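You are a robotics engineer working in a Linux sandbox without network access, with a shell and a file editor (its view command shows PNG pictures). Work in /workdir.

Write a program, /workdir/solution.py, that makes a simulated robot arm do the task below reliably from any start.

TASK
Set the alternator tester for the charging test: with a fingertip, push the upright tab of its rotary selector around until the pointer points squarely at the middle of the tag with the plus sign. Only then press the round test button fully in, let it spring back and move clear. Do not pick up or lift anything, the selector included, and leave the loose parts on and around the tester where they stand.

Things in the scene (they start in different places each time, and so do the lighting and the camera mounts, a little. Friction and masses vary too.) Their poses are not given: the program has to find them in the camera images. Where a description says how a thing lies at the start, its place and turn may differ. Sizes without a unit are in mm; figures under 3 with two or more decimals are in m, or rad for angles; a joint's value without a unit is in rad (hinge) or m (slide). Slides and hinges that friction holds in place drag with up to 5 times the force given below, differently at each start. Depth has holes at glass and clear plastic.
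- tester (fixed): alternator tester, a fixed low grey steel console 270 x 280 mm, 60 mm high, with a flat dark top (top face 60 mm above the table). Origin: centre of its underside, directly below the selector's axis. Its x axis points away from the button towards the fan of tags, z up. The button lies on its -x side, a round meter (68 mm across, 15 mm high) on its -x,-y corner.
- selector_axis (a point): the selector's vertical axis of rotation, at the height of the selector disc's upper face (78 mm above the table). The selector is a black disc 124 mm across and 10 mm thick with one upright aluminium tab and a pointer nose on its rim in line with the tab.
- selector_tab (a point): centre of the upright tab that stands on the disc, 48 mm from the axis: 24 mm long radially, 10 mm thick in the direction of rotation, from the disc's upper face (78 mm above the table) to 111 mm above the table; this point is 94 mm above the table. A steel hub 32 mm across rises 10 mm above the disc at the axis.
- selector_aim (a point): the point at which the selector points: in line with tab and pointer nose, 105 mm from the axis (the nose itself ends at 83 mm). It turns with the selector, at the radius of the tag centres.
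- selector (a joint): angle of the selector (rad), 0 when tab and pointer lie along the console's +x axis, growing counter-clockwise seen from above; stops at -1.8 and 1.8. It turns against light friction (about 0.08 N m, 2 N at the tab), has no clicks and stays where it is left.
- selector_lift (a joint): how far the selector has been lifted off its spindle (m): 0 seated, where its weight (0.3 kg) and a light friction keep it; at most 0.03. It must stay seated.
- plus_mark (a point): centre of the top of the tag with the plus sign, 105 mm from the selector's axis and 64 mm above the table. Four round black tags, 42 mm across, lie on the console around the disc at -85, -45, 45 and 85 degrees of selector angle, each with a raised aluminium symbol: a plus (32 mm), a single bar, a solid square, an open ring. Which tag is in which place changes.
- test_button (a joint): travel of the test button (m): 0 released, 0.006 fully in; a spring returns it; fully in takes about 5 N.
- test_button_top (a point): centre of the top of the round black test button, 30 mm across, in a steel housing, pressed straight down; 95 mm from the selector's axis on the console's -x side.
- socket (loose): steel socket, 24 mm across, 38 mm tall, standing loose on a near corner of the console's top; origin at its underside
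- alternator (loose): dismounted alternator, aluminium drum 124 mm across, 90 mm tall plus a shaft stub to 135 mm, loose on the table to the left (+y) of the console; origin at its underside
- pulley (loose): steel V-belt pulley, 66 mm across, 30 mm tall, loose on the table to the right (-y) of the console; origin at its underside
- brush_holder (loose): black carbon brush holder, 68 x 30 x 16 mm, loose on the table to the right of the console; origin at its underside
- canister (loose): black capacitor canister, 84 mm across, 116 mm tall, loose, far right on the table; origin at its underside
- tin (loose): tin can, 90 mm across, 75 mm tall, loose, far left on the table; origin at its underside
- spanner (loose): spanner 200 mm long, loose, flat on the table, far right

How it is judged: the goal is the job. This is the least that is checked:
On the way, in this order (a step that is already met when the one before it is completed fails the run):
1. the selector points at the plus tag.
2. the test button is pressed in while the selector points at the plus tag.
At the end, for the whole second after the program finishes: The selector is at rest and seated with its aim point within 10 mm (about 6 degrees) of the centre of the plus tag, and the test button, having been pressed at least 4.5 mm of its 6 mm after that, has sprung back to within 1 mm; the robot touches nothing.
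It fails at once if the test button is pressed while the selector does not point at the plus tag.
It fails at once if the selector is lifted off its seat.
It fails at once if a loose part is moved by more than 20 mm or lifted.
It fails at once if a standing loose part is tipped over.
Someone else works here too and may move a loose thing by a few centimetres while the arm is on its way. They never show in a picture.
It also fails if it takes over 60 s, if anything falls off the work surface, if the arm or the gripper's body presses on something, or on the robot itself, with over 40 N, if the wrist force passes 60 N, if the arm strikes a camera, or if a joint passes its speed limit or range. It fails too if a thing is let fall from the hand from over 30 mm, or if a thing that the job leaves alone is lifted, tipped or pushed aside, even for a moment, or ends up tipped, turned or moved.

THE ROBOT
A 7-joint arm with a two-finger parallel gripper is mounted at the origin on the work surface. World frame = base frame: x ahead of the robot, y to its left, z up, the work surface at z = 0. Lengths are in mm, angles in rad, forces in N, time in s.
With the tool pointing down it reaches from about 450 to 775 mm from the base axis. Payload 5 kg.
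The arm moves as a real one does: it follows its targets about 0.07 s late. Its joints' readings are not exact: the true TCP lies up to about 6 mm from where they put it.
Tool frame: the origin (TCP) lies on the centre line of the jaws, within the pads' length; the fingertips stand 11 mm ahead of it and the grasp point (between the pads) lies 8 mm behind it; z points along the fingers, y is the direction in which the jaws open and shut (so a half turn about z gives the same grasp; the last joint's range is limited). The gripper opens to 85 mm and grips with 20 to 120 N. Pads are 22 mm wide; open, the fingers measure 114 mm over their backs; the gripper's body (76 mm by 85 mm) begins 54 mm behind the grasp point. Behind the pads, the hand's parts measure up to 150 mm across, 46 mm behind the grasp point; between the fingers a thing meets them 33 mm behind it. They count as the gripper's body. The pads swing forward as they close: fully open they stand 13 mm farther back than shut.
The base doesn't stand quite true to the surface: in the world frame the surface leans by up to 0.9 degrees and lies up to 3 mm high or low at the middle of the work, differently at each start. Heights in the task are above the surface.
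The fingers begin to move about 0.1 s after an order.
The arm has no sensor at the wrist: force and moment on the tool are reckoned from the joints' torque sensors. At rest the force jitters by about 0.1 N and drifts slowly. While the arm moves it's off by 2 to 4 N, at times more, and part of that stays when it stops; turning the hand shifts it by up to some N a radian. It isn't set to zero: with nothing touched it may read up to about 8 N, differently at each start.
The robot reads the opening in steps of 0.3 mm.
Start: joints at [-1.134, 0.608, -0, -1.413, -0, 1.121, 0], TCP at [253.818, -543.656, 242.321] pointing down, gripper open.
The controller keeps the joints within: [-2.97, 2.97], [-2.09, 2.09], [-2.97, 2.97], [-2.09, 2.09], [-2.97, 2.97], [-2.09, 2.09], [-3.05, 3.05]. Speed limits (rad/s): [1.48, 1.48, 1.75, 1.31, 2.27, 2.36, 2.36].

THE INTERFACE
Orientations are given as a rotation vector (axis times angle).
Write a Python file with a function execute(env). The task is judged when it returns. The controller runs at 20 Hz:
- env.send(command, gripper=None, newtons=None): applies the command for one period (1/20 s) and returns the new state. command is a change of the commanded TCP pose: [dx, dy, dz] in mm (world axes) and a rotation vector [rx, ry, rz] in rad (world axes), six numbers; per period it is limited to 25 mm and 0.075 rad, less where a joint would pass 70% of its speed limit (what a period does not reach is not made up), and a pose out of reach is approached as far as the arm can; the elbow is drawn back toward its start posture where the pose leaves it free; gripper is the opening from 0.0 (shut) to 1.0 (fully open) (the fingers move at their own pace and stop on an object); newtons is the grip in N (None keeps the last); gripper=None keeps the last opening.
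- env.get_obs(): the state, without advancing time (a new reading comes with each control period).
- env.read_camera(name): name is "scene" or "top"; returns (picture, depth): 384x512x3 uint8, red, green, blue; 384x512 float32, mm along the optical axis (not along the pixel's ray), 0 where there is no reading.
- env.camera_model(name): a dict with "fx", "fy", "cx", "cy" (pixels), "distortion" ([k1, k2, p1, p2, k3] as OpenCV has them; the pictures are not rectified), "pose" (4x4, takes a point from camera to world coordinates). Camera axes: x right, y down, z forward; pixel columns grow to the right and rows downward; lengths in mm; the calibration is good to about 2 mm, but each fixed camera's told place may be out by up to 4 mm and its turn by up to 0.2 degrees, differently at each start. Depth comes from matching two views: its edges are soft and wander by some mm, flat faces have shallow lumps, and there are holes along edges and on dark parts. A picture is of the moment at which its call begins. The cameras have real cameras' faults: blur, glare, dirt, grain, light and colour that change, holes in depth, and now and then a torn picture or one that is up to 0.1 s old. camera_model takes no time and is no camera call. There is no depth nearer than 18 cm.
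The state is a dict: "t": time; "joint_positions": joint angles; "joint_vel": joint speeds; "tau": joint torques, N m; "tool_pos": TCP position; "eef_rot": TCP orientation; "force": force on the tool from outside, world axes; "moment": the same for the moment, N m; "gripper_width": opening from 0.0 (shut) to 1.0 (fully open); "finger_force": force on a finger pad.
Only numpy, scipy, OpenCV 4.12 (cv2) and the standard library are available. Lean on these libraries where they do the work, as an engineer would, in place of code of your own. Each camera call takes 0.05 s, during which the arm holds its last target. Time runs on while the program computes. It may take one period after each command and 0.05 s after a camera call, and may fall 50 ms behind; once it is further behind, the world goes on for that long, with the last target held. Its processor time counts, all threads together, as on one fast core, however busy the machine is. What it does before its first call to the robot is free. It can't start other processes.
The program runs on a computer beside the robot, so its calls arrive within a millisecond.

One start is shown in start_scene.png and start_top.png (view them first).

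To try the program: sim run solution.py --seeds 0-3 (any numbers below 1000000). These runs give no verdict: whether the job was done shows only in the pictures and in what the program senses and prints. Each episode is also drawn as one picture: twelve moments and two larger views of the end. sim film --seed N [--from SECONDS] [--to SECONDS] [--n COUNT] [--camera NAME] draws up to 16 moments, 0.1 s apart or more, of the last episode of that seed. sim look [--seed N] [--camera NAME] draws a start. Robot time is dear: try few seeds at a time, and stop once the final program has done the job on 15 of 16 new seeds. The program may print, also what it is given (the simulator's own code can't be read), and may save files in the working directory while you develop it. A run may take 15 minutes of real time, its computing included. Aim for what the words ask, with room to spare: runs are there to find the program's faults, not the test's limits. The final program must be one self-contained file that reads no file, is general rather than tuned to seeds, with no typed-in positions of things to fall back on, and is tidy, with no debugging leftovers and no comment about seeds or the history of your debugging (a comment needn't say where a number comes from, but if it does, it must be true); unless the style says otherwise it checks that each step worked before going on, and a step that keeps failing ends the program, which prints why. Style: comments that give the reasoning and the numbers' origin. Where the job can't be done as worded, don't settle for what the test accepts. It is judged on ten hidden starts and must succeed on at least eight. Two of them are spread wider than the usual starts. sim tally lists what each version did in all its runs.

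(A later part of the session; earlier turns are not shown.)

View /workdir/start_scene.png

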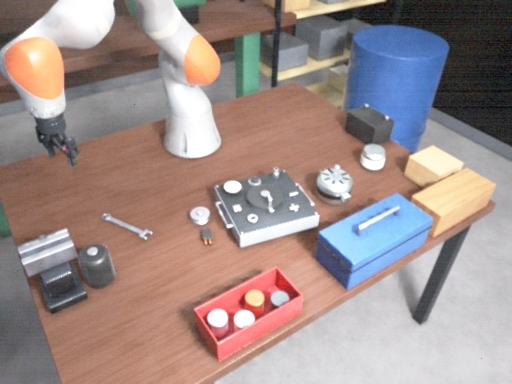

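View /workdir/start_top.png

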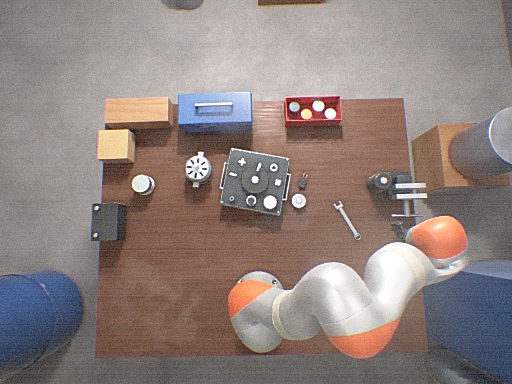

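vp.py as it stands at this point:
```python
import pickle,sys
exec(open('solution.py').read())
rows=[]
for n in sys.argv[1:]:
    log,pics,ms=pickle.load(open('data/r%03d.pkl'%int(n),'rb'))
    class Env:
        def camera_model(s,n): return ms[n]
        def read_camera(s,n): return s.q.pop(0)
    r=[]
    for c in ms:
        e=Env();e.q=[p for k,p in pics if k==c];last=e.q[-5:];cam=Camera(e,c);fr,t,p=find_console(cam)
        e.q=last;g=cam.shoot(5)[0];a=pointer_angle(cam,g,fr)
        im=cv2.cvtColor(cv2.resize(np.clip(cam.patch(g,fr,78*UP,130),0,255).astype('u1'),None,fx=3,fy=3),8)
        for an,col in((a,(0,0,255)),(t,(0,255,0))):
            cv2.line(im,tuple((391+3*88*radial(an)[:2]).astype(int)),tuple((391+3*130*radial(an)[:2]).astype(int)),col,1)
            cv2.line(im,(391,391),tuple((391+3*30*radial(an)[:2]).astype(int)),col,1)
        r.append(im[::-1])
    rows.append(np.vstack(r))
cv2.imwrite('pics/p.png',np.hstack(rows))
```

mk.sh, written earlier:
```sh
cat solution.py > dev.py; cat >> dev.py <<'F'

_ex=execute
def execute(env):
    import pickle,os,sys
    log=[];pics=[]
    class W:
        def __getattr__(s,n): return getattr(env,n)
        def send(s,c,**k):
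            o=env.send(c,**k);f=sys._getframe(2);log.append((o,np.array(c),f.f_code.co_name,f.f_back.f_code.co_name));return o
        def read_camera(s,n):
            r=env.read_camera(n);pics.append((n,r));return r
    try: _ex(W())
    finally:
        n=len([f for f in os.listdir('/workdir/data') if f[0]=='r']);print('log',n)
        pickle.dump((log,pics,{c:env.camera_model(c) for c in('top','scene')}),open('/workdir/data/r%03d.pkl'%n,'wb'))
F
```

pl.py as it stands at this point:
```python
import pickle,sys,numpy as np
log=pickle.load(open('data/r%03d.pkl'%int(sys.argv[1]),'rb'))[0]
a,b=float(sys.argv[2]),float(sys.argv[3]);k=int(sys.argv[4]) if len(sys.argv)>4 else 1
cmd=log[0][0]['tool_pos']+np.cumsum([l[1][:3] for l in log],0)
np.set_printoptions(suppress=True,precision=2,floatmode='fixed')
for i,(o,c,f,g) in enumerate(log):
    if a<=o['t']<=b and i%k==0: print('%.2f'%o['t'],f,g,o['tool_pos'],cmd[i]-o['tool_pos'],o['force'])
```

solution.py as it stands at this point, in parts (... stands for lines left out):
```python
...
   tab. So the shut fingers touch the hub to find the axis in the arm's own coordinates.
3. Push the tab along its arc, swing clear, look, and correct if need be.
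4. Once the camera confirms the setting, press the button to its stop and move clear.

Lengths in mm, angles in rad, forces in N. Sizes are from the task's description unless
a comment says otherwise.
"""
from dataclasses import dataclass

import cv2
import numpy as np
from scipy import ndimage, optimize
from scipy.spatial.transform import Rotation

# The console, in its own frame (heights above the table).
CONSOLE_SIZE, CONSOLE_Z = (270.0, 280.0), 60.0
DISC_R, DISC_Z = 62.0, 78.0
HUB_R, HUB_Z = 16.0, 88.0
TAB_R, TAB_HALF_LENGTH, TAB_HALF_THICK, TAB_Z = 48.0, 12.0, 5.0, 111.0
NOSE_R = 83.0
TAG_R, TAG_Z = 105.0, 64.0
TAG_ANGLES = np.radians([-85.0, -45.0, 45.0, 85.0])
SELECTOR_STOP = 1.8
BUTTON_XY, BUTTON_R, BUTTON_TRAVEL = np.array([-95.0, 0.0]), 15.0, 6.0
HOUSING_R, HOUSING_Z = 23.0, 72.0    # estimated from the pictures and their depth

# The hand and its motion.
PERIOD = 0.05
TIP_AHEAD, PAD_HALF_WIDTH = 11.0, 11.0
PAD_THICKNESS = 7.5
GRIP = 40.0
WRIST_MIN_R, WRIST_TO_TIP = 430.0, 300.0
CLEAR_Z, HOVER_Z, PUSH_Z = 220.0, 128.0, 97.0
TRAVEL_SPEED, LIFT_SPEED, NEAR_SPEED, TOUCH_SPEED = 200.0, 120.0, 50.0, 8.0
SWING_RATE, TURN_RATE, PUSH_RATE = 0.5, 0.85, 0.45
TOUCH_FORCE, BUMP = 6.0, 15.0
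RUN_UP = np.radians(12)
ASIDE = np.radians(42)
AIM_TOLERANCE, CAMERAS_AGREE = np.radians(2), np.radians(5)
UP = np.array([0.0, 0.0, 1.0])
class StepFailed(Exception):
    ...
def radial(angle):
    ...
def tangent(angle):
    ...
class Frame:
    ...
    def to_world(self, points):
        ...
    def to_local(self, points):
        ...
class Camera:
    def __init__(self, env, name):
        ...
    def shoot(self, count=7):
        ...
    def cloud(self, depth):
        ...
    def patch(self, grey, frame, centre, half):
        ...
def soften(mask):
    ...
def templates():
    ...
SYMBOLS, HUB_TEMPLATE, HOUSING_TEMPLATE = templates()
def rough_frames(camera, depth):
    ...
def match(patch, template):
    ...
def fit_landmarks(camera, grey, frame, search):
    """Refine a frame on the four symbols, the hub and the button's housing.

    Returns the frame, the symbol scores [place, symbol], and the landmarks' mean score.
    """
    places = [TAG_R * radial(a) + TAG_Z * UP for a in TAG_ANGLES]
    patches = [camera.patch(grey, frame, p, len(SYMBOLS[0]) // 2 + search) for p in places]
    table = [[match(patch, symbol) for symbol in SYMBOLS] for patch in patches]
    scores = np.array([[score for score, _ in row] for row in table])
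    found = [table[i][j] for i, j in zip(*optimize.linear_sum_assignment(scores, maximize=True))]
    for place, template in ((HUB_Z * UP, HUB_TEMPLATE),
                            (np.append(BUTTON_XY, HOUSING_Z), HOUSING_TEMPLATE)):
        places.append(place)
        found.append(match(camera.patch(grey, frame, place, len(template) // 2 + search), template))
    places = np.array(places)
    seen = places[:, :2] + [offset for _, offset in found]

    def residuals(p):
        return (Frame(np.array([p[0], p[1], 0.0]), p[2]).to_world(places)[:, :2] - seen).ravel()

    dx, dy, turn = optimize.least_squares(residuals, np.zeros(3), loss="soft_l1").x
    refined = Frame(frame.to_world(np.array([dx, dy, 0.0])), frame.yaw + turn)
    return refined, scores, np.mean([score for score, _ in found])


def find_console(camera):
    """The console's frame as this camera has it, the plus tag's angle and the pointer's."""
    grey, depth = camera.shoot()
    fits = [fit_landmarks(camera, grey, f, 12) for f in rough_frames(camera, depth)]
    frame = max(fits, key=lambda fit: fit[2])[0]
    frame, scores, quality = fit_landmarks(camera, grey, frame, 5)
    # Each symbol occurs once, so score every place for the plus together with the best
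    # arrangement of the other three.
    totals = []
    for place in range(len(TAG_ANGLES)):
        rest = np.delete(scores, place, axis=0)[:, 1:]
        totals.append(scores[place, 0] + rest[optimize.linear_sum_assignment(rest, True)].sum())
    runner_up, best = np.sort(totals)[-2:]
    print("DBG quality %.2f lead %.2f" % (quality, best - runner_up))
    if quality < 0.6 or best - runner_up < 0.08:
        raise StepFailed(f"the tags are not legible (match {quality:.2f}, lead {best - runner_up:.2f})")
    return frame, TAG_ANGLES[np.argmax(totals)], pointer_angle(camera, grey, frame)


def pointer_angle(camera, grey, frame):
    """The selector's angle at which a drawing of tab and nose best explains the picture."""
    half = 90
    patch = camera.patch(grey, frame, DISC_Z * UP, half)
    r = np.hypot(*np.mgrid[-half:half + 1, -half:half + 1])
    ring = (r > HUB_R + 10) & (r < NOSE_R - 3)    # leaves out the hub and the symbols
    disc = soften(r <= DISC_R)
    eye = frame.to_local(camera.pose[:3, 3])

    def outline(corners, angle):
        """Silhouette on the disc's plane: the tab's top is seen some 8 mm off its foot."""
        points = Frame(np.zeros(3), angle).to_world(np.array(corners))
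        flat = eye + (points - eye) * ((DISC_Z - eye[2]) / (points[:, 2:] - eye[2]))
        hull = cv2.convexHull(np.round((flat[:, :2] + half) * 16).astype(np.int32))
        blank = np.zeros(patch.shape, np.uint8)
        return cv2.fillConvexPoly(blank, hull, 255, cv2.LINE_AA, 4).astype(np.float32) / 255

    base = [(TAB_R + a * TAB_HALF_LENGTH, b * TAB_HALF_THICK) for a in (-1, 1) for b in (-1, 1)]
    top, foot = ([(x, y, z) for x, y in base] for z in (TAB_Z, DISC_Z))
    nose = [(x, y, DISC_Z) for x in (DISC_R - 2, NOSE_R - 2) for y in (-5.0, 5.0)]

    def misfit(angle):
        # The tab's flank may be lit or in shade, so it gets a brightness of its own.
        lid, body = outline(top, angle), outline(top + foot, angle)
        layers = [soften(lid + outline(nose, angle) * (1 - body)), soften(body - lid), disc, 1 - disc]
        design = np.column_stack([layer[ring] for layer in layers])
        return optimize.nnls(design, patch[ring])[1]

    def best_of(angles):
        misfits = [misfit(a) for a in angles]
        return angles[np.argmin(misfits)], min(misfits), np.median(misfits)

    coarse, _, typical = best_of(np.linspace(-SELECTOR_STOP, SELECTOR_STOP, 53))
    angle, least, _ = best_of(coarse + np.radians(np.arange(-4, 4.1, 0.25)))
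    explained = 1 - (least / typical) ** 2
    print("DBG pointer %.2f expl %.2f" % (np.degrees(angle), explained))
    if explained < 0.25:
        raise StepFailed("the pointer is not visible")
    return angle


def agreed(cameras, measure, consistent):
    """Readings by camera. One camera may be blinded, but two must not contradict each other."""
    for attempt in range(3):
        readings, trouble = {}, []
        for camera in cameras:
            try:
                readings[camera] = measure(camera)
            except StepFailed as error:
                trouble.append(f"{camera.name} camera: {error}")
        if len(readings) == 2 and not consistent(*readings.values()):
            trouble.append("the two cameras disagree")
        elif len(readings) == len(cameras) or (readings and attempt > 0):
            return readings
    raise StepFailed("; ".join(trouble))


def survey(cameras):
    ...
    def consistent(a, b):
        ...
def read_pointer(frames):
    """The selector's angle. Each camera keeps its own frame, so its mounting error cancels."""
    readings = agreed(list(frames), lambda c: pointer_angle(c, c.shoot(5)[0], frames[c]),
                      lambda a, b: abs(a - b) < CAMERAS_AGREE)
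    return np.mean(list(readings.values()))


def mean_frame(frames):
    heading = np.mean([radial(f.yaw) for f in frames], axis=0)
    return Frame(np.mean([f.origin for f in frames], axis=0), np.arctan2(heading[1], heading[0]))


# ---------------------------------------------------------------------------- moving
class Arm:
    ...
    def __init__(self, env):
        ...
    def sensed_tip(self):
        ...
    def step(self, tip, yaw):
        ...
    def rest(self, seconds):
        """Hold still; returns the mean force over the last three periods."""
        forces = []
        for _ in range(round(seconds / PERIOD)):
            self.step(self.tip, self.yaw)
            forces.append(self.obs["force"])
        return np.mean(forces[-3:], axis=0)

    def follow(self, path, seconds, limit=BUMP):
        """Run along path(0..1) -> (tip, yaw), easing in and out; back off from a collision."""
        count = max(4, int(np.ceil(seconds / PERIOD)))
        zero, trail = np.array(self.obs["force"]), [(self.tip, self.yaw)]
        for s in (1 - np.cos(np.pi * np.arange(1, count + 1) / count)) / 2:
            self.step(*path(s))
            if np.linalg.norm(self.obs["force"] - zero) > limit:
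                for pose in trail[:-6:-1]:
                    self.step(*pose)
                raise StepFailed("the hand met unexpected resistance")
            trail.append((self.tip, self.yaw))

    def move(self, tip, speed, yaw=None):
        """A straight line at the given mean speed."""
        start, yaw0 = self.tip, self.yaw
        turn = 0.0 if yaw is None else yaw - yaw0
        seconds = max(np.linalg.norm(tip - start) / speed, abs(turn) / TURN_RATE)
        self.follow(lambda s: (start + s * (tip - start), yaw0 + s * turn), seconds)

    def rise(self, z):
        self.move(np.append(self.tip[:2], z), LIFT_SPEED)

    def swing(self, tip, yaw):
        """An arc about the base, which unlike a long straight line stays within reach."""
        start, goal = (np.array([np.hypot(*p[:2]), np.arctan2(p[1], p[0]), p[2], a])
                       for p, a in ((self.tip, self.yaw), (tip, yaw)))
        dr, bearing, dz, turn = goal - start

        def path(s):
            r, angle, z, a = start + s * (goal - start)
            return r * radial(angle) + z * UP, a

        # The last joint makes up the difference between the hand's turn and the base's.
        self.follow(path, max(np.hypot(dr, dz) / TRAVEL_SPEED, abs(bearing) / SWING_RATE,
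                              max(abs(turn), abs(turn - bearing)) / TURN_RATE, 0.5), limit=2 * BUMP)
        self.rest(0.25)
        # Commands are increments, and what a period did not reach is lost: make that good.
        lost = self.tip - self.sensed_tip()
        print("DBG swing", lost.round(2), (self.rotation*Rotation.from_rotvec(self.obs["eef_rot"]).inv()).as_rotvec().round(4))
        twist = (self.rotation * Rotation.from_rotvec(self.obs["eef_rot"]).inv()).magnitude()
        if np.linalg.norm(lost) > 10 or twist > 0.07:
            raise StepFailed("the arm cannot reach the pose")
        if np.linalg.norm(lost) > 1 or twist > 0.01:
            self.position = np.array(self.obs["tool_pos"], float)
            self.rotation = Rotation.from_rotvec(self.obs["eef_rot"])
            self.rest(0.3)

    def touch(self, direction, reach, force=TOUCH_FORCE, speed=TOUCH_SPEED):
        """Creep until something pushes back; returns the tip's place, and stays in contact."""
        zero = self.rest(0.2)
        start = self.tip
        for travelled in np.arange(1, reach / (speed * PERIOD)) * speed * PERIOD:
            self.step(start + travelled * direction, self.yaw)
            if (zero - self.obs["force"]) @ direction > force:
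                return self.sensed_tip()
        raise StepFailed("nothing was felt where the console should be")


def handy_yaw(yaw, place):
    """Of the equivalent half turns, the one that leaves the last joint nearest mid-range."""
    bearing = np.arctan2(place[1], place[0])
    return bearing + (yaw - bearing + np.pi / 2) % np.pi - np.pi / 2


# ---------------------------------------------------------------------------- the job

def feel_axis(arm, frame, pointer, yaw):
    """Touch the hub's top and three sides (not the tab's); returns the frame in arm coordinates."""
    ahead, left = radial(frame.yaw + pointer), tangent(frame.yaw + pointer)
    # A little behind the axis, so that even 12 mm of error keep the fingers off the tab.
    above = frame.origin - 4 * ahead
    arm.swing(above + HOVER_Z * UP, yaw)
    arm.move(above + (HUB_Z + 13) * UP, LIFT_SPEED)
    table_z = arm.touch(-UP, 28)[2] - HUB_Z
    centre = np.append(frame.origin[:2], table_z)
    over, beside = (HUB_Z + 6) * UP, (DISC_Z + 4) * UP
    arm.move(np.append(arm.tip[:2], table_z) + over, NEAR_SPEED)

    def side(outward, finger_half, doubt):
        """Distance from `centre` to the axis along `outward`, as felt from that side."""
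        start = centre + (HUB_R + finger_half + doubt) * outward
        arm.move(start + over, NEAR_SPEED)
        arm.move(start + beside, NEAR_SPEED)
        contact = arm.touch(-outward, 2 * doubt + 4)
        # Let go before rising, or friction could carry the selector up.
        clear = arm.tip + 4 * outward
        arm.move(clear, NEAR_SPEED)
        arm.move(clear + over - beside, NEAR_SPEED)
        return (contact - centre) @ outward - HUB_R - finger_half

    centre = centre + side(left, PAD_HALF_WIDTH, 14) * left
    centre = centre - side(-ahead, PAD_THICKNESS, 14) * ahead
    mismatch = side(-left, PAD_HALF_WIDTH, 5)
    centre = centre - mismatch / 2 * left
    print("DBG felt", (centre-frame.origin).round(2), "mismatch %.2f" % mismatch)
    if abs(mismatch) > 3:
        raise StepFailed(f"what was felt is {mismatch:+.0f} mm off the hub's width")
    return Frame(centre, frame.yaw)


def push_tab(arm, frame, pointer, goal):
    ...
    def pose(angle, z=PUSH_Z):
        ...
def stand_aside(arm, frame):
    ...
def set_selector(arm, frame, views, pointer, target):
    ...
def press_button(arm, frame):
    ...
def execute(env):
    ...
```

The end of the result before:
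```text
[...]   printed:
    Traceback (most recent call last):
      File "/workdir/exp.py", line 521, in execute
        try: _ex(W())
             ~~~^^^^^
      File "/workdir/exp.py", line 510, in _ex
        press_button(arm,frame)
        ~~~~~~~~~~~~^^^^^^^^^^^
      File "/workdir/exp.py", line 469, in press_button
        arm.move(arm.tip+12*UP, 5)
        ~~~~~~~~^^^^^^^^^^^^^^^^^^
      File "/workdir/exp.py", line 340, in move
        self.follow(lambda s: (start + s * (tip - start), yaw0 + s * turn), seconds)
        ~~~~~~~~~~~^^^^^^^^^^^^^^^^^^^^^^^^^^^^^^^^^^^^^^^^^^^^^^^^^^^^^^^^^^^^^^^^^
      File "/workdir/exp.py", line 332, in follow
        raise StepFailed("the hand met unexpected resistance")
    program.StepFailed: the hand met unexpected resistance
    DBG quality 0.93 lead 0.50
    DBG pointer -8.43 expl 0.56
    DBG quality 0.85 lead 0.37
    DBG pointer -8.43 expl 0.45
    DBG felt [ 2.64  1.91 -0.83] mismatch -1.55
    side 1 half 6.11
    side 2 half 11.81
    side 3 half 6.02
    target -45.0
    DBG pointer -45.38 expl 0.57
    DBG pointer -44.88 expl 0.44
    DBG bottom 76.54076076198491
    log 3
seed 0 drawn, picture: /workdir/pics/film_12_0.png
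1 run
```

```bash
cd /workdir; python3 pl.py 2 41.8 46 1 | cut -c1-110; python3 vp.py 1 2 3 >/dev/null
cat > fit.py <<'E'
import pickle,itertools
src=open('solution.py').read().replace('print("DBG','(lambda *a:0)("')
src=src.replace('nose = [(x, y, DISC_Z) for x in (DISC_R - 2, NOSE_R - 2) for y in (-5.0, 5.0)]','nose = [(x, y, NZ) for x in (DISC_R - 2, NOSE_R - 2) for y in (-5.0, 5.0)]').replace("    return angle\n","    return angle,explained\n")
exec(src)
D=[]
for n in range(4):
    log,pics,ms=pickle.load(open('data/r%03d.pkl'%n,'rb'));D.append((ms,pics))
class Env:
    def camera_model(s,n): return ms[n]
    def read_camera(s,n): return s.q.pop(0)
for TAG_Z,HOUSING_Z in((64,72),(66,72),(66,75)):
  NZ=78;R={'top':[],'scene':[]}
  for ms,pics in D:
    for c in ms:
        e=Env();e.q=[p for k,p in pics if k==c];q=e.q[:];cam=Camera(e,c);fr,t,p=find_console(cam)
        for z in(q[:7],q[-5:]):
            e.q=z;R[c].append((cam,cam.shoot(5)[0],fr))
  for NZ in(78,76,74):
    print(TAG_Z,HOUSING_Z,NZ)
    for c in R:
        r=np.array([pointer_angle(*x) for x in R[c]]);print('  ',c[:3],np.degrees(r[:,0]).round(1),r[:,1].mean().round(3))
E
OMP_NUM_THREADS=1 python3 fit.py
```

View /workdir/pics/p.png

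```text
41.83 touch press_button [446.37 176.64 103.18] [ 0.09  0.05 -0.37] [-2.87 -3.22  0.03]
41.88 touch press_button [446.37 176.64 102.88] [ 0.10  0.05 -0.37] [-3.03 -3.10 -0.29]
41.92 touch press_button [446.37 176.64 102.58] [ 0.10  0.05 -0.37] [-2.71 -3.40 -0.51]
41.98 touch press_button [446.37 176.65 102.28] [ 0.09  0.05 -0.38] [-2.69 -3.33 -0.85]
42.02 touch press_button [446.37 176.64 101.98] [ 0.10  0.05 -0.37] [-3.01 -3.35 -0.85]
42.08 touch press_button [446.37 176.64 101.68] [ 0.10  0.05 -0.37] [-2.99 -3.53 -0.71]
42.12 touch press_button [446.37 176.64 101.38] [ 0.10  0.05 -0.38] [-2.88 -3.42 -0.72]
42.17 touch press_button [446.37 176.64 101.08] [ 0.10  0.05 -0.37] [-2.94 -3.58 -0.70]
42.23 touch press_button [446.38 176.64 100.78] [ 0.09  0.05 -0.38] [-2.84 -3.28 -0.69]
42.27 touch press_button [446.37 176.64 100.48] [ 0.09  0.05 -0.38] [-3.07 -3.71 -0.61]
42.33 touch press_button [446.37 176.65 100.18] [ 0.10  0.05 -0.37] [-3.12 -3.85 -0.74]
42.38 touch press_button [446.38 176.64  99.89] [ 0.09  0.05 -0.38] [-3.43 -4.11 -0.69]
42.42 touch press_button [446.37 176.65  99.58] [ 0.10  0.05 -0.37] [-3.82 -3.79 -0.92]
42.48 touch press_button [446.37 176.64  99.28] [ 0.09  0.05 -0.38] [-3.61 -3.69 -0.92]
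42.52 touch press_button [446.37 176.64  98.98] [ 0.09  0.05 -0.38] [-3.70 -3.90 -0.66]
42.58 touch press_button [446.37 176.64  98.68] [ 0.10  0.05 -0.37] [-3.90 -3.64 -0.71]
42.62 touch press_button [446.37 176.64  98.38] [ 0.10  0.05 -0.37] [-3.55 -3.50 -0.58]
42.67 touch press_button [446.37 176.64  98.08] [ 0.10  0.05 -0.38] [-3.52 -3.73 -0.64]
42.73 touch press_button [446.37 176.64  97.78] [ 0.10  0.05 -0.37] [-3.57 -3.69 -0.68]
42.77 touch press_button [446.37 176.65  97.48] [ 0.10  0.05 -0.38] [-3.73 -3.71 -0.64]
42.83 touch press_button [446.37 176.64  97.18] [ 0.10  0.05 -0.37] [-3.70 -4.06 -0.70]
42.88 touch press_button [446.37 176.64  96.88] [ 0.10  0.05 -0.38] [-3.77 -4.30 -0.92]
42.92 touch press_button [446.37 176.64  96.58] [ 0.10  0.05 -0.37] [-3.87 -4.12 -1.03]
42.98 touch press_button [446.37 176.64  96.28] [ 0.10  0.05 -0.37] [-3.98 -3.93 -0.99]
43.02 touch press_button [446.37 176.64  95.98] [ 0.10  0.05 -0.38] [-4.34 -3.75 -0.73]
43.08 touch press_button [446.37 176.64  95.68] [ 0.10  0.05 -0.38] [-3.87 -3.69 -0.42]
43.12 touch press_button [446.37 176.64  95.38] [ 0.10  0.05 -0.38] [-4.10 -3.50 -0.43]
43.17 touch press_button [446.37 176.64  95.08] [ 0.10  0.05 -0.37] [-4.20 -3.35 -0.25]
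43.23 touch press_button [446.37 176.64  94.78] [ 0.10  0.05 -0.38] [-4.30 -2.93 -0.62]
43.27 touch press_button [446.37 176.64  94.48] [ 0.10  0.05 -0.38] [-4.11 -3.20 -0.26]
43.33 touch press_button [446.38 176.65  94.20] [ 0.09  0.04 -0.39] [-4.66 -3.32  1.01]
43.38 touch press_button [446.38 176.65  93.91] [ 0.09  0.04 -0.40] [-5.05 -3.12  1.12]
43.42 touch press_button [446.38 176.66  93.61] [ 0.09  0.04 -0.40] [-4.97 -3.41  1.18]
43.48 touch press_button [446.39 176.66  93.32] [ 0.08  0.03 -0.41] [-5.25 -3.26  1.55]
43.52 touch press_button [446.39 176.66  93.02] [ 0.08  0.03 -0.41] [-5.33 -3.22  1.54]
43.58 touch press_button [446.39 176.66  92.72] [ 0.08  0.03 -0.42] [-5.24 -3.00  1.17]
43.62 touch press_button [446.39 176.67  92.43] [ 0.08  0.03 -0.42] [-5.73 -2.70  1.17]
43.67 touch press_button [446.39 176.67  92.13] [ 0.08  0.03 -0.42] [-5.30 -2.50  0.80]
43.73 touch press_button [446.39 176.67  91.83] [ 0.08  0.02 -0.42] [-5.02 -2.30  1.15]
43.77 touch press_button [446.39 176.67  91.54] [ 0.08  0.02 -0.43] [-4.60 -2.25  1.51]
43.83 touch press_button [446.40 176.68  91.24] [ 0.07  0.02 -0.43] [-5.03 -2.29  1.72]
43.88 touch press_button [446.40 176.68  90.94] [ 0.07  0.02 -0.43] [-5.20 -2.60  2.01]
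43.92 touch press_button [446.40 176.68  90.65] [ 0.07  0.01 -0.44] [-5.09 -2.51  1.98]
43.98 touch press_button [446.40 176.68  90.35] [ 0.07  0.01 -0.44] [-5.19 -2.27  1.83]
44.02 touch press_button [446.40 176.68  90.05] [ 0.07  0.01 -0.45] [-5.20 -2.20  2.41]
44.08 touch press_button [446.40 176.69  89.76] [ 0.06  0.01 -0.45] [-4.84 -2.18  2.91]
44.12 touch press_button [446.40 176.69  89.46] [ 0.07  0.00 -0.45] [-5.14 -2.35  3.16]
44.17 touch press_button [446.41 176.69  89.16] [ 0.06  0.00 -0.46] [-4.76 -2.00  3.21]
44.23 touch press_button [446.41 176.70  88.87] [ 0.06 -0.00 -0.46] [-4.85 -2.17  3.54]
44.27 touch press_button [446.41 176.70  88.57] [ 0.06 -0.00 -0.46] [-4.64 -2.32  3.93]
44.33 touch press_button [446.41 176.70  88.28] [ 0.06 -0.01 -0.47] [-5.00 -2.24  8.19]
44.38 touch press_button [446.45 176.72  88.09] [ 0.02 -0.03 -0.58] [-6.72 -3.10 17.67]
44.42 rest press_button [446.48 176.73  87.96] [-0.01 -0.04 -0.45] [-8.54 -3.61 24.56]
44.48 rest press_button [446.49 176.73  87.94] [-0.02 -0.04 -0.43] [-8.81 -3.92 25.43]
44.52 rest press_button [446.49 176.73  87.95] [-0.02 -0.04 -0.44] [-8.84 -4.05 25.19]
44.58 rest press_button [446.49 176.73  87.95] [-0.02 -0.04 -0.44] [-8.94 -3.84 24.74]
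44.62 rest press_button [446.49 176.73  87.95] [-0.02 -0.04 -0.44] [-8.76 -3.89 24.87]
44.67 rest press_button [446.50 176.73  87.95] [-0.03 -0.03 -0.44] [-8.81 -4.05 24.88]
44.73 rest press_button [446.49 176.73  87.95] [-0.02 -0.04 -0.45] [-8.93 -4.17 24.81]
44.77 rest press_button [446.49 176.74  87.95] [-0.02 -0.04 -0.44] [-8.91 -3.79 24.75]
44.83 follow move [446.49 176.74  87.96] [-0.02 -0.04 -0.43] [-8.78 -3.89 24.86]
44.88 follow move [446.48 176.73  87.96] [-0.02 -0.04 -0.40] [-8.73 -3.92 24.22]
44.92 follow move [446.47 176.73  87.98] [ 0.00 -0.03 -0.36] [-8.80 -3.84 23.11]
44.98 follow move [446.45 176.72  88.02] [ 0.02 -0.03 -0.31] [-8.62 -3.92 21.53]
45.02 follow move [446.44 176.72  88.07] [ 0.03 -0.03 -0.24] [-8.12 -3.84 19.06]
45.08 follow move [446.43 176.71  88.13] [ 0.04 -0.02 -0.17] [-7.34 -3.45 15.76]
45.12 follow move [446.42 176.71  88.21] [ 0.05 -0.01 -0.08] [-6.84 -3.06 11.82]
45.17 follow move [446.40 176.70  88.30] [ 0.06 -0.01  0.01] [-5.82 -2.85  7.56]
45.23 follow move [446.39 176.69  88.36] [ 0.08  0.00 -0.24] [-5.19 -2.82  4.56]
45.27 follow move [446.42 176.71  88.29] [ 0.05 -0.01 -0.32] [-5.30 -2.79  7.77]
45.33 follow move [446.44 176.72  88.19] [ 0.03 -0.02 -0.36] [-6.01 -3.00 12.44]
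45.38 follow move [446.45 176.72  88.11] [ 0.02 -0.03 -0.40] [-6.80 -3.29 16.16]
45.42 follow move [446.46 176.73  88.05] [ 0.00 -0.04 -0.43] [-7.48 -3.40 19.51]
64 72 78
   top [-12.1  42.4   6.7 -83.3   4.2  83.3  -8.4 -45.4] 0.512
   sce [-12.9  37.4   6.4 -82.8   4.   81.1  -8.4 -44.9] 0.523
64 72 76
   top [-12.1  42.4   6.7 -83.3   4.5  83.3  -8.4 -45.1] 0.513
   sce [-12.4  38.7   7.2 -83.8   4.7  82.5  -8.4 -45.8] 0.529
64 72 74
   top [-11.9  42.1   6.7 -83.    4.5  83.   -8.2 -45.1] 0.513
   sce [-11.9  39.7   8.2 -84.5   5.2  83.8  -8.4 -46.3] 0.521
66 72 78
   top [-11.9  42.1   6.9 -83.    4.5  83.   -8.2 -45.1] 0.506
   sce [-12.6  39.2   7.7 -83.3   4.5  83.3  -8.4 -45.4] 0.529
66 72 76
   top [-11.9  42.1   7.2 -82.8   5.   83.   -8.2 -44.9] 0.507
   sce [-12.1  40.4   9.2 -84.3   5.   84.5  -8.4 -46.3] 0.534
66 72 74
   top [-11.9  42.1   6.9 -82.5   5.   83.   -8.2 -44.9] 0.507
   sce [-11.6  41.4  10.1 -85.    5.5  86.   -8.4 -47.1] 0.524
66 75 78
   top [-11.9  42.1   6.9 -83.    4.5  83.   -8.2 -44.9] 0.505
   sce [-12.6  39.7   7.9 -83.8   4.5  83.8  -8.4 -45.8] 0.528
66 75 76
   top [-11.9  42.1   7.2 -82.8   5.   83.   -8.2 -44.9] 0.505
   sce [-12.1  40.7   9.2 -84.5   5.   85.   -8.4 -46.3] 0.534
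66 75 74
   top [-11.9  42.1   7.2 -82.5   5.   83.   -8.2 -44.9] 0.505
   sce [-11.6  41.6  10.1 -85.3   5.7  86.3  -8.4 -47.1] 0.523
```

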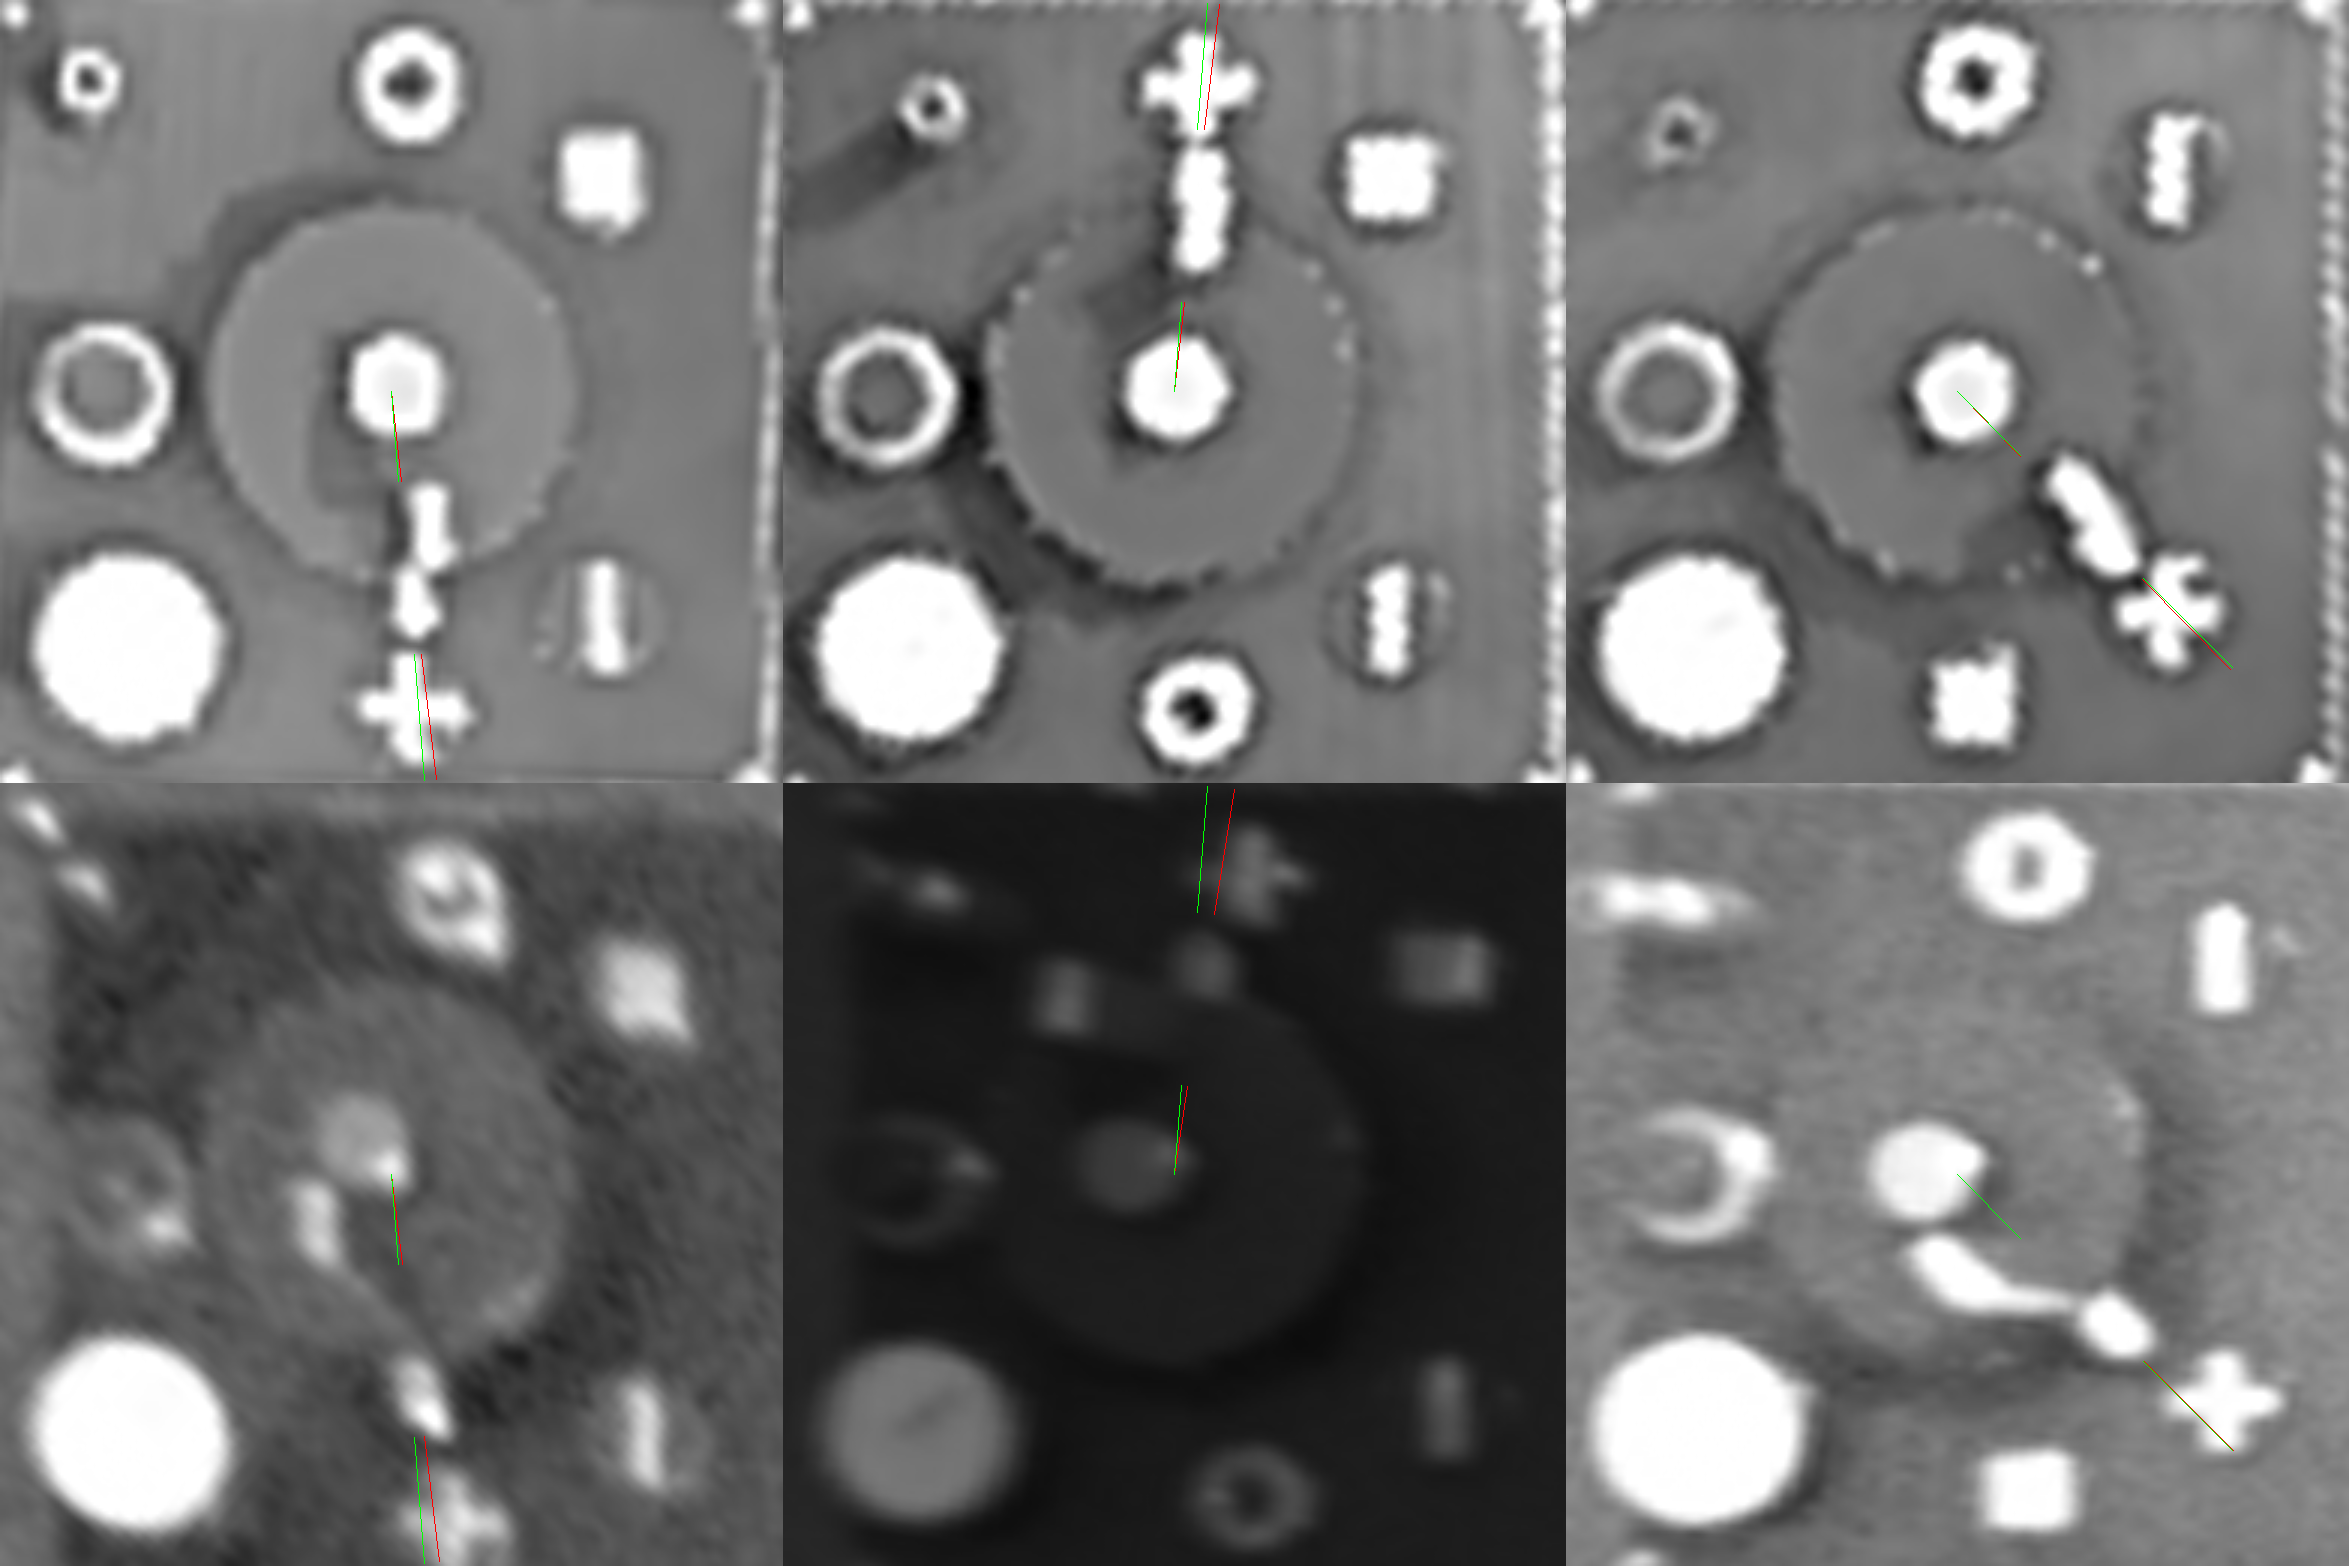

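```bash
cd /workdir; python3 - <<'E'
import re
s=open('solution.py').read()
def rep(a,b):
    global s
    assert s.count(a)==1,a
    s=s.replace(a,b)
def block(a,b,new):
    global s
    i=s.index(a);j=s.index(b,i) if b else len(s)
    s=s[:i]+new+s[j:]
rep('''NOSE_R = 83.0
TAG_R, TAG_Z = 105.0, 64.0
''','''NOSE_R, TAG_R = 83.0, 105.0
NOSE_Z, SYMBOL_Z = 77.0, 66.0        # heights at which the two cameras' readings agree well
''')
s=s.replace('TAG_Z * UP','SYMBOL_Z * UP')
rep("nose = [(x, y, DISC_Z)","nose = [(x, y, NOSE_Z)")
rep('''HOUSING_R, HOUSING_Z =''','''BUTTON_Z = 82.0                      # measured by touch
HOUSING_R, HOUSING_Z =''')
block("# The hand and its motion.","UP = np",'''# The hand. The shut pads' half sizes were measured on the hub at TOUCH_FORCE, so they
# include the give under load (the nominal half width is 11).
TIP_AHEAD, PAD_HALF_WIDTH, PAD_HALF_DEPTH = 11.0, 10.35, 6.0
GRIP = 40.0
# With the elbow at its limit the wrist is about 412 mm from the shoulder; keep some spare.
WRIST_MIN_R, WRIST_TO_TIP = 430.0, 300.0
TWIST_LIMIT = 2.7                    # the last joint stops at 3.05

# Fingertip heights. Travel as high as the arm starts, far above the tallest loose part (135);
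# hover 17 mm over the tab; push with 14 mm of the pads on the tab, well clear of the disc.
CLEAR_Z, HOVER_Z, PUSH_Z = 230.0, TAB_Z + 17, TAB_Z - 14
RUN_UP = np.radians(12)              # 10 mm of room between pad and tab on the way down
ASIDE = np.radians(42)               # base turn that takes the arm out of the overhead view

# Mean speeds (mm/s, rad/s). The eased peaks are 1.57 times these, within the joints' limits.
PERIOD = 0.05
TRAVEL_SPEED, LIFT_SPEED, NEAR_SPEED = 200.0, 140.0, 60.0
SWING_RATE, TURN_RATE, PUSH_RATE = 0.55, 0.85, 0.5

# The force reading errs by 2 to 4 N in motion, and the tab may drag with up to 10 N.
TOUCH_FORCE, BUMP_FORCE = 6.0, 22.0

# The camera reads the pointer to about 1 degree; 2.5 degrees are 4.6 mm at the tag.
AIM_TOLERANCE, CAMERAS_AGREE = np.radians(2.5), np.radians(5)
# The overhead camera counts more: in the oblique one, errors in height turn into angle.
CAMERA_WEIGHTS = {"top": 3.0, "scene": 1.0}

''')
rep("best - runner_up < 0.08","best - runner_up < 0.12")
rep("    if quality < 0.6","    # Clear views match at 0.8 or better, with a lead of over 0.2.\n    if quality < 0.6")
rep("    if explained < 0.25:","    if explained < 0.2:    # a clear view gives 0.4 to 0.7")
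block("def agreed(","def mean_frame",'''def readings_from(cameras, measure):
    """Readings by camera, each given three tries. One camera is enough to go on with."""
    readings, trouble = {}, {}
    for camera in cameras:
        for _ in range(3):
            try:
                readings[camera] = measure(camera)
                break
            except StepFailed as error:
                trouble[camera] = f"{camera.name} camera: {error}"
    if not readings:
        raise StepFailed("; ".join(trouble.values()))
    return readings


def fuse(angles, expected=None):
    """One angle from those by camera. In a dispute the expected angle casts the deciding vote."""
    values, weights = np.array(list(angles.values())), [CAMERA_WEIGHTS[c.name] for c in angles]
    if np.ptp(values) < CAMERAS_AGREE:
        return np.average(values, weights=weights)
    return values[np.argmax(weights) if expected is None else np.argmin(np.abs(values - expected))]


def survey(cameras):
    """Each camera's own console frame, the plus tag's angle and the pointer's."""
    readings = readings_from(cameras, find_console)
    frames, targets, pointers = zip(*readings.values())
    if len(set(targets)) > 1 or np.linalg.norm(frames[0].origin - frames[-1].origin) > 30:
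        raise StepFailed("the two cameras disagree about the console or its plus tag")
    return dict(zip(readings, frames)), targets[0], fuse(dict(zip(readings, pointers)))


def read_pointer(views, expected):
    """The selector's angle. Each camera keeps its own frame, so its mounting error cancels."""
    return fuse(readings_from(views, lambda c: pointer_angle(c, c.shoot(5)[0], views[c])), expected)


''')
rep("def follow(self, path, seconds, limit=BUMP):","def follow(self, path, seconds):")
rep("- zero) > limit:","- zero) > BUMP_FORCE:")
rep(", 0.5), limit=2 * BUMP)",", 0.5))")
s=re.sub(r'.*print\("DBG swing.*\n','',s)
block("    def touch(","# ---------------------------------------------------------------------------- the job",'''    def touch(self, direction, reach, speed, back_off):
        """Creep to a hard stop, then back off; returns the tip's place at the stop.

        The force is compared with its median over the last half second, which follows
        the reading's drift and a soft spring but not a hard contact.
        """
        recent = deque([self.rest(0.2) @ direction] * 10, maxlen=10)
        start, stride = self.tip, speed * PERIOD
        for travelled in np.arange(stride, reach, stride):
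            self.step(start + travelled * direction, self.yaw)
            force = self.obs["force"] @ direction
            if np.median(recent) - force > TOUCH_FORCE:
                contact = self.sensed_tip()
                for distance in np.linspace(0, back_off, 6)[1:]:
                    self.step(start + ((contact - start) @ direction - distance) * direction, self.yaw)
                return contact
            recent.append(force)
        raise StepFailed("nothing was felt where the console should be")

    def nearest_yaw(self, yaw, place, sweep=0.0):
        """Of the equivalent half turns, the nearest from which the last joint can turn by `sweep`."""
        bearing = np.arctan2(place[1], place[0])
        present = self.yaw - np.arctan2(self.tip[1], self.tip[0])
        twists = (yaw - bearing) % np.pi + np.array([-np.pi, 0.0])
        excess = np.maximum(np.maximum(np.abs(twists), np.abs(twists + sweep)) - TWIST_LIMIT, 0)
        return bearing + min(zip(excess, np.abs(twists - present), twists))[-1]


''')
block("def feel_axis",None,'''def twice(arm, step):
    """Run a step; if it fails, lift the hand clear and try once more."""
    try:
        return step()
    except StepFailed as error:
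        print(f"trying again: {error}")
        arm.rise(CLEAR_Z)
        return step()


def feel_axis(arm, frame, pointer, target):
    """Touch the hub's top and three sides (not the tab's); returns the frame in arm coordinates."""
    ahead, left = radial(frame.yaw + pointer), tangent(frame.yaw + pointer)
    # The hand is turned as it will be for the push, with the pads' edges facing left and right.
    yaw = arm.nearest_yaw(frame.yaw + pointer + np.pi / 2, frame.origin, 1.2 * (target - pointer))
    arm.swing(frame.origin + CLEAR_Z * UP, yaw)
    # The height is in doubt by 12 mm: 6 from the arm, 6 from the table's level and lean.
    arm.move(frame.origin + (HUB_Z + 13) * UP, LIFT_SPEED)
    table_z = arm.touch(-UP, reach=27, speed=6, back_off=6)[2] - HUB_Z
    centre = np.append(frame.origin[:2], table_z)
    over, beside = (HUB_Z + 6) * UP, (DISC_Z + 4) * UP

    def side(outward, finger_half, doubt):
        """Distance from `centre` to the axis along `outward`, as felt from that side."""
        start = centre + (HUB_R + finger_half + doubt) * outward
        arm.move(start + over, NEAR_SPEED)
        arm.move(start + beside, NEAR_SPEED)
        # Back off before rising, or friction could carry the selector up.
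        contact = arm.touch(-outward, reach=2 * doubt + 4, speed=8, back_off=4)
        arm.move(arm.tip + over - beside, NEAR_SPEED)
        return (contact - centre) @ outward - HUB_R - finger_half

    centre = centre + side(left, PAD_HALF_WIDTH, doubt=14) * left
    centre = centre - side(-ahead, PAD_HALF_DEPTH, doubt=14) * ahead
    # The third side is known by now, so it checks that it was the hub that was felt.
    mismatch = side(-left, PAD_HALF_WIDTH, doubt=5)
    centre = centre - mismatch / 2 * left
    print("DBG felt", (centre-frame.origin).round(2), "mismatch %.2f" % mismatch, frame.origin.round(), "yaw %.0f" % np.degrees(frame.yaw))
    if abs(mismatch) > 2.5:
        raise StepFailed(f"what was felt is {mismatch:+.1f} mm off the hub's width")
    arm.rise(table_z + HOVER_Z)
    return Frame(centre, frame.yaw)


def push_tab(arm, frame, pointer, goal):
    """Push the tab from `pointer` to `goal` with the edge of the shut pads, flat on its face."""
    sense = np.sign(goal - pointer)
    first = pointer - sense * RUN_UP
    first_yaw = arm.nearest_yaw(frame.yaw + first + np.pi / 2, frame.origin, goal - first)

    def pose(angle, z=PUSH_Z):
        local = (TAB_R * radial(angle) + z * UP
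                 - sense * (TAB_HALF_THICK + PAD_HALF_WIDTH) * tangent(angle))
        return frame.to_world(local), first_yaw + angle - first

    # Cross over at the present height, then come straight down.
    arm.swing(*pose(first, arm.tip[2] - frame.origin[2]))
    arm.rise(frame.origin[2] + HOVER_Z)
    arm.move(pose(first)[0], NEAR_SPEED)
    arm.follow(lambda s: pose(first + s * (goal - first)), max(1.0, abs(goal - first) / PUSH_RATE))
    arm.rest(0.25)
    # Back off before rising, or friction could carry the selector up.
    arm.follow(lambda s: pose(goal - s * sense * RUN_UP / 2), 0.4)


def stand_aside(arm, frame):
    """Rise, and swing towards the starting side, out of both cameras' view of the console."""
    arm.rise(CLEAR_Z)
    bearing = np.arctan2(frame.origin[1], frame.origin[0]) - ASIDE
    turn = bearing - np.arctan2(arm.tip[1], arm.tip[0])
    arm.swing(np.hypot(*frame.origin[:2]) * radial(bearing) + CLEAR_Z * UP, arm.yaw + turn)


def set_selector(arm, frame, views, pointer, target):
    """Push and look until the cameras confirm the setting."""
    bias = 0.0    # how far the arm's idea of the angle runs ahead of the cameras'
    for _ in range(3):
        try:
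            push_tab(arm, frame, pointer + bias, target + bias)
        except StepFailed as error:
            print(f"push broken off: {error}")
        stand_aside(arm, frame)
        pointer = read_pointer(views, target)
        print(f"pointer {np.degrees(pointer - target):+.1f} degrees from the plus tag")
        if abs(target - pointer) < AIM_TOLERANCE:
            return
        # A small miss is an offset to allow for; a large one is a push that went wrong.
        if abs(target - pointer) < RUN_UP / 2:
            bias += target - pointer
    raise StepFailed("the pointer would not come to rest on the plus tag")


def press_button(arm, frame):
    """Press the button to its stop, and feel that it follows the fingers back up."""
    place = frame.to_world(np.append(BUTTON_XY, 0.0))
    # The hand's slim side faces the socket's corner of the console.
    arm.swing(place + CLEAR_Z * UP, arm.nearest_yaw(frame.yaw + np.pi / 2, place))
    arm.move(place + (BUTTON_Z + 15) * UP, LIFT_SPEED)
    arm.move(place + (BUTTON_Z + 3.5) * UP, NEAR_SPEED / 2)
    stop = arm.touch(-UP, reach=BUTTON_TRAVEL + 8, speed=4, back_off=0)
    arm.rest(0.2)
    arm.move(stop + BUTTON_TRAVEL / 2 * UP, 6)
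    arm.move(stop + (BUTTON_TRAVEL - 1) * UP, 6)
    nearly_out = arm.rest(0.3)[2]
    arm.move(stop + (BUTTON_TRAVEL + 2) * UP, 6)
    spring = nearly_out - arm.rest(0.3)[2]
    depth = place[2] + BUTTON_Z - stop[2]
    print(f"button pressed {depth:.1f} mm to its stop; {spring:.1f} N of spring 1 mm short of released")
    # The table's lean makes up to 1.5 mm of difference between the hub and the button.
    if abs(depth - BUTTON_TRAVEL) > 2.5:
        raise StepFailed("the hard stop was not at the end of the button's travel")
    if spring < 0.6:    # about 2 N is felt when it follows
        raise StepFailed("the button was not felt to spring back")


def execute(env):
    arm = Arm(env)
    try:
        views, target, pointer = survey([Camera(env, name) for name in CAMERA_WEIGHTS])
        print(f"plus tag at {np.degrees(target):+.0f}, pointer at {np.degrees(pointer):+.0f} degrees")
        seen = mean_frame(views.values())
        frame = twice(arm, lambda: feel_axis(arm, seen, pointer, target))
        set_selector(arm, frame, views, pointer, target)
        twice(arm, lambda: press_button(arm, frame))
        arm.rise(CLEAR_Z)
        print("done")
    except StepFailed as error:
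        print(f"stopped: {error}")
        with suppress(StepFailed):
            arm.rise(CLEAR_Z)
    arm.rest(0.3)
''')
rep("from dataclasses","from collections import deque\nfrom contextlib import suppress\nfrom dataclasses")
# the release from the stop sheds up to 25 N, so it is done by the unguarded back-off
rep('''speed=4, back_off=0)
    arm.rest(0.2)
    arm.move(stop + BUTTON_TRAVEL / 2 * UP, 6)
''','''speed=4, back_off=0)
    arm.rest(0.25)    # hold it fully in for a moment
''')
rep('''    def rise(self, z):
        self.move(np.append(self.tip[:2], z), LIFT_SPEED)
''','''    def rise(self, z):
        """Straight up or down to a height."""
        if abs(z - self.tip[2]) > 0.1:
            self.move(np.append(self.tip[:2], z), LIFT_SPEED)
''')
s=s.replace("arm.rise(","arm.to_height(").replace("def rise(","def to_height(").replace('        """Straight up or down to a height."""\n','')
open('solution.py','w').write(s)
E
sh mk.sh; sim run dev.py --seeds 1,10,11,12
```

```text
seed 1: ran (35.18 s, 0.83 s of it while the program computed)
  peaks (forces smoothed over 0.04 s; joint_speed as a share of its limit): {'wrist_N': 17.75, 'joint_speed': 0.46}
  printed:
    DBG quality 0.92 lead 0.51
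    DBG pointer -12.15 expl 0.44
    DBG quality 0.84 lead 0.40
    DBG pointer -12.15 expl 0.45
    plus tag at +45, pointer at -12 degrees
    DBG felt [-4.23  4.15 -2.69] mismatch -0.07 [525.  71.   0.] yaw -7
    DBG pointer 44.13 expl 0.43
    DBG pointer 42.38 expl 0.66
    pointer -1.3 degrees from the plus tag
    button pressed 4.5 mm to its stop; 2.2 N of spring 1 mm short of released
    done
    log 5
seed 10: ran (28.32 s, 0.42 s of it while the program computed)
  peaks (forces smoothed over 0.04 s; joint_speed as a share of its limit): {'wrist_N': 7.88, 'joint_speed': 0.45}
  printed:
    DBG quality 0.92 lead 0.41
    DBG pointer 12.90 expl 0.42
    DBG quality 0.89 lead 0.44
    DBG pointer 14.12 expl 0.57
    plus tag at -85, pointer at +13 degrees
    DBG felt [-0.85  1.37 -2.46] mismatch 0.07 [609. -96.   0.] yaw 14
    stopped: the arm cannot reach the pose
    log 4
seed 11: ran (36.9 s, 0.7 s of it while the program computed)
  peaks (forces smoothed over 0.04 s; joint_speed as a share of its limit): {'wrist_N': 14.1, 'joint_speed': 0.56}
  printed:
    DBG quality 0.88 lead 0.43
    DBG pointer 12.90 expl 0.37
    DBG quality 0.85 lead 0.26
    DBG pointer 13.87 expl 0.52
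    plus tag at +85, pointer at +13 degrees
    DBG felt [ 0.22  8.05 -4.82] mismatch -0.09 [520.  44.   0.] yaw -37
    DBG pointer 84.30 expl 0.18
    DBG pointer 84.55 expl 0.10
    DBG pointer 84.30 expl 0.22
    DBG pointer 85.52 expl 0.54
    pointer -0.4 degrees from the plus tag
    button pressed 6.5 mm to its stop; 2.1 N of spring 1 mm short of released
    done
    log 7
seed 12: ran (36.34 s, 0.54 s of it while the program computed)
  peaks (forces smoothed over 0.04 s; joint_speed as a share of its limit): {'wrist_N': 17.53, 'joint_speed': 0.57}
  printed:
    DBG quality 0.94 lead 0.53
    DBG pointer -10.15 expl 0.56
    DBG quality 0.83 lead 0.35
    DBG pointer -9.68 expl 0.54
    plus tag at +85, pointer at -10 degrees
    DBG felt [-6.74  4.95 -1.52] mismatch -0.22 [542. 157.   0.] yaw -5
    DBG pointer 84.80 expl 0.55
    DBG pointer 84.80 expl 0.42
    pointer -0.2 degrees from the plus tag
    button pressed 6.9 mm to its stop; 3.1 N of spring 1 mm short of released
    done
    log 6
seed 1 drawn, picture: /workdir/pics/film_16_1.png
seed 10 drawn, picture: /workdir/pics/film_16_10.png
seed 11 drawn, picture: /workdir/pics/film_16_11.png
seed 12 drawn, picture: /workdir/pics/film_16_12.png
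4 run
```

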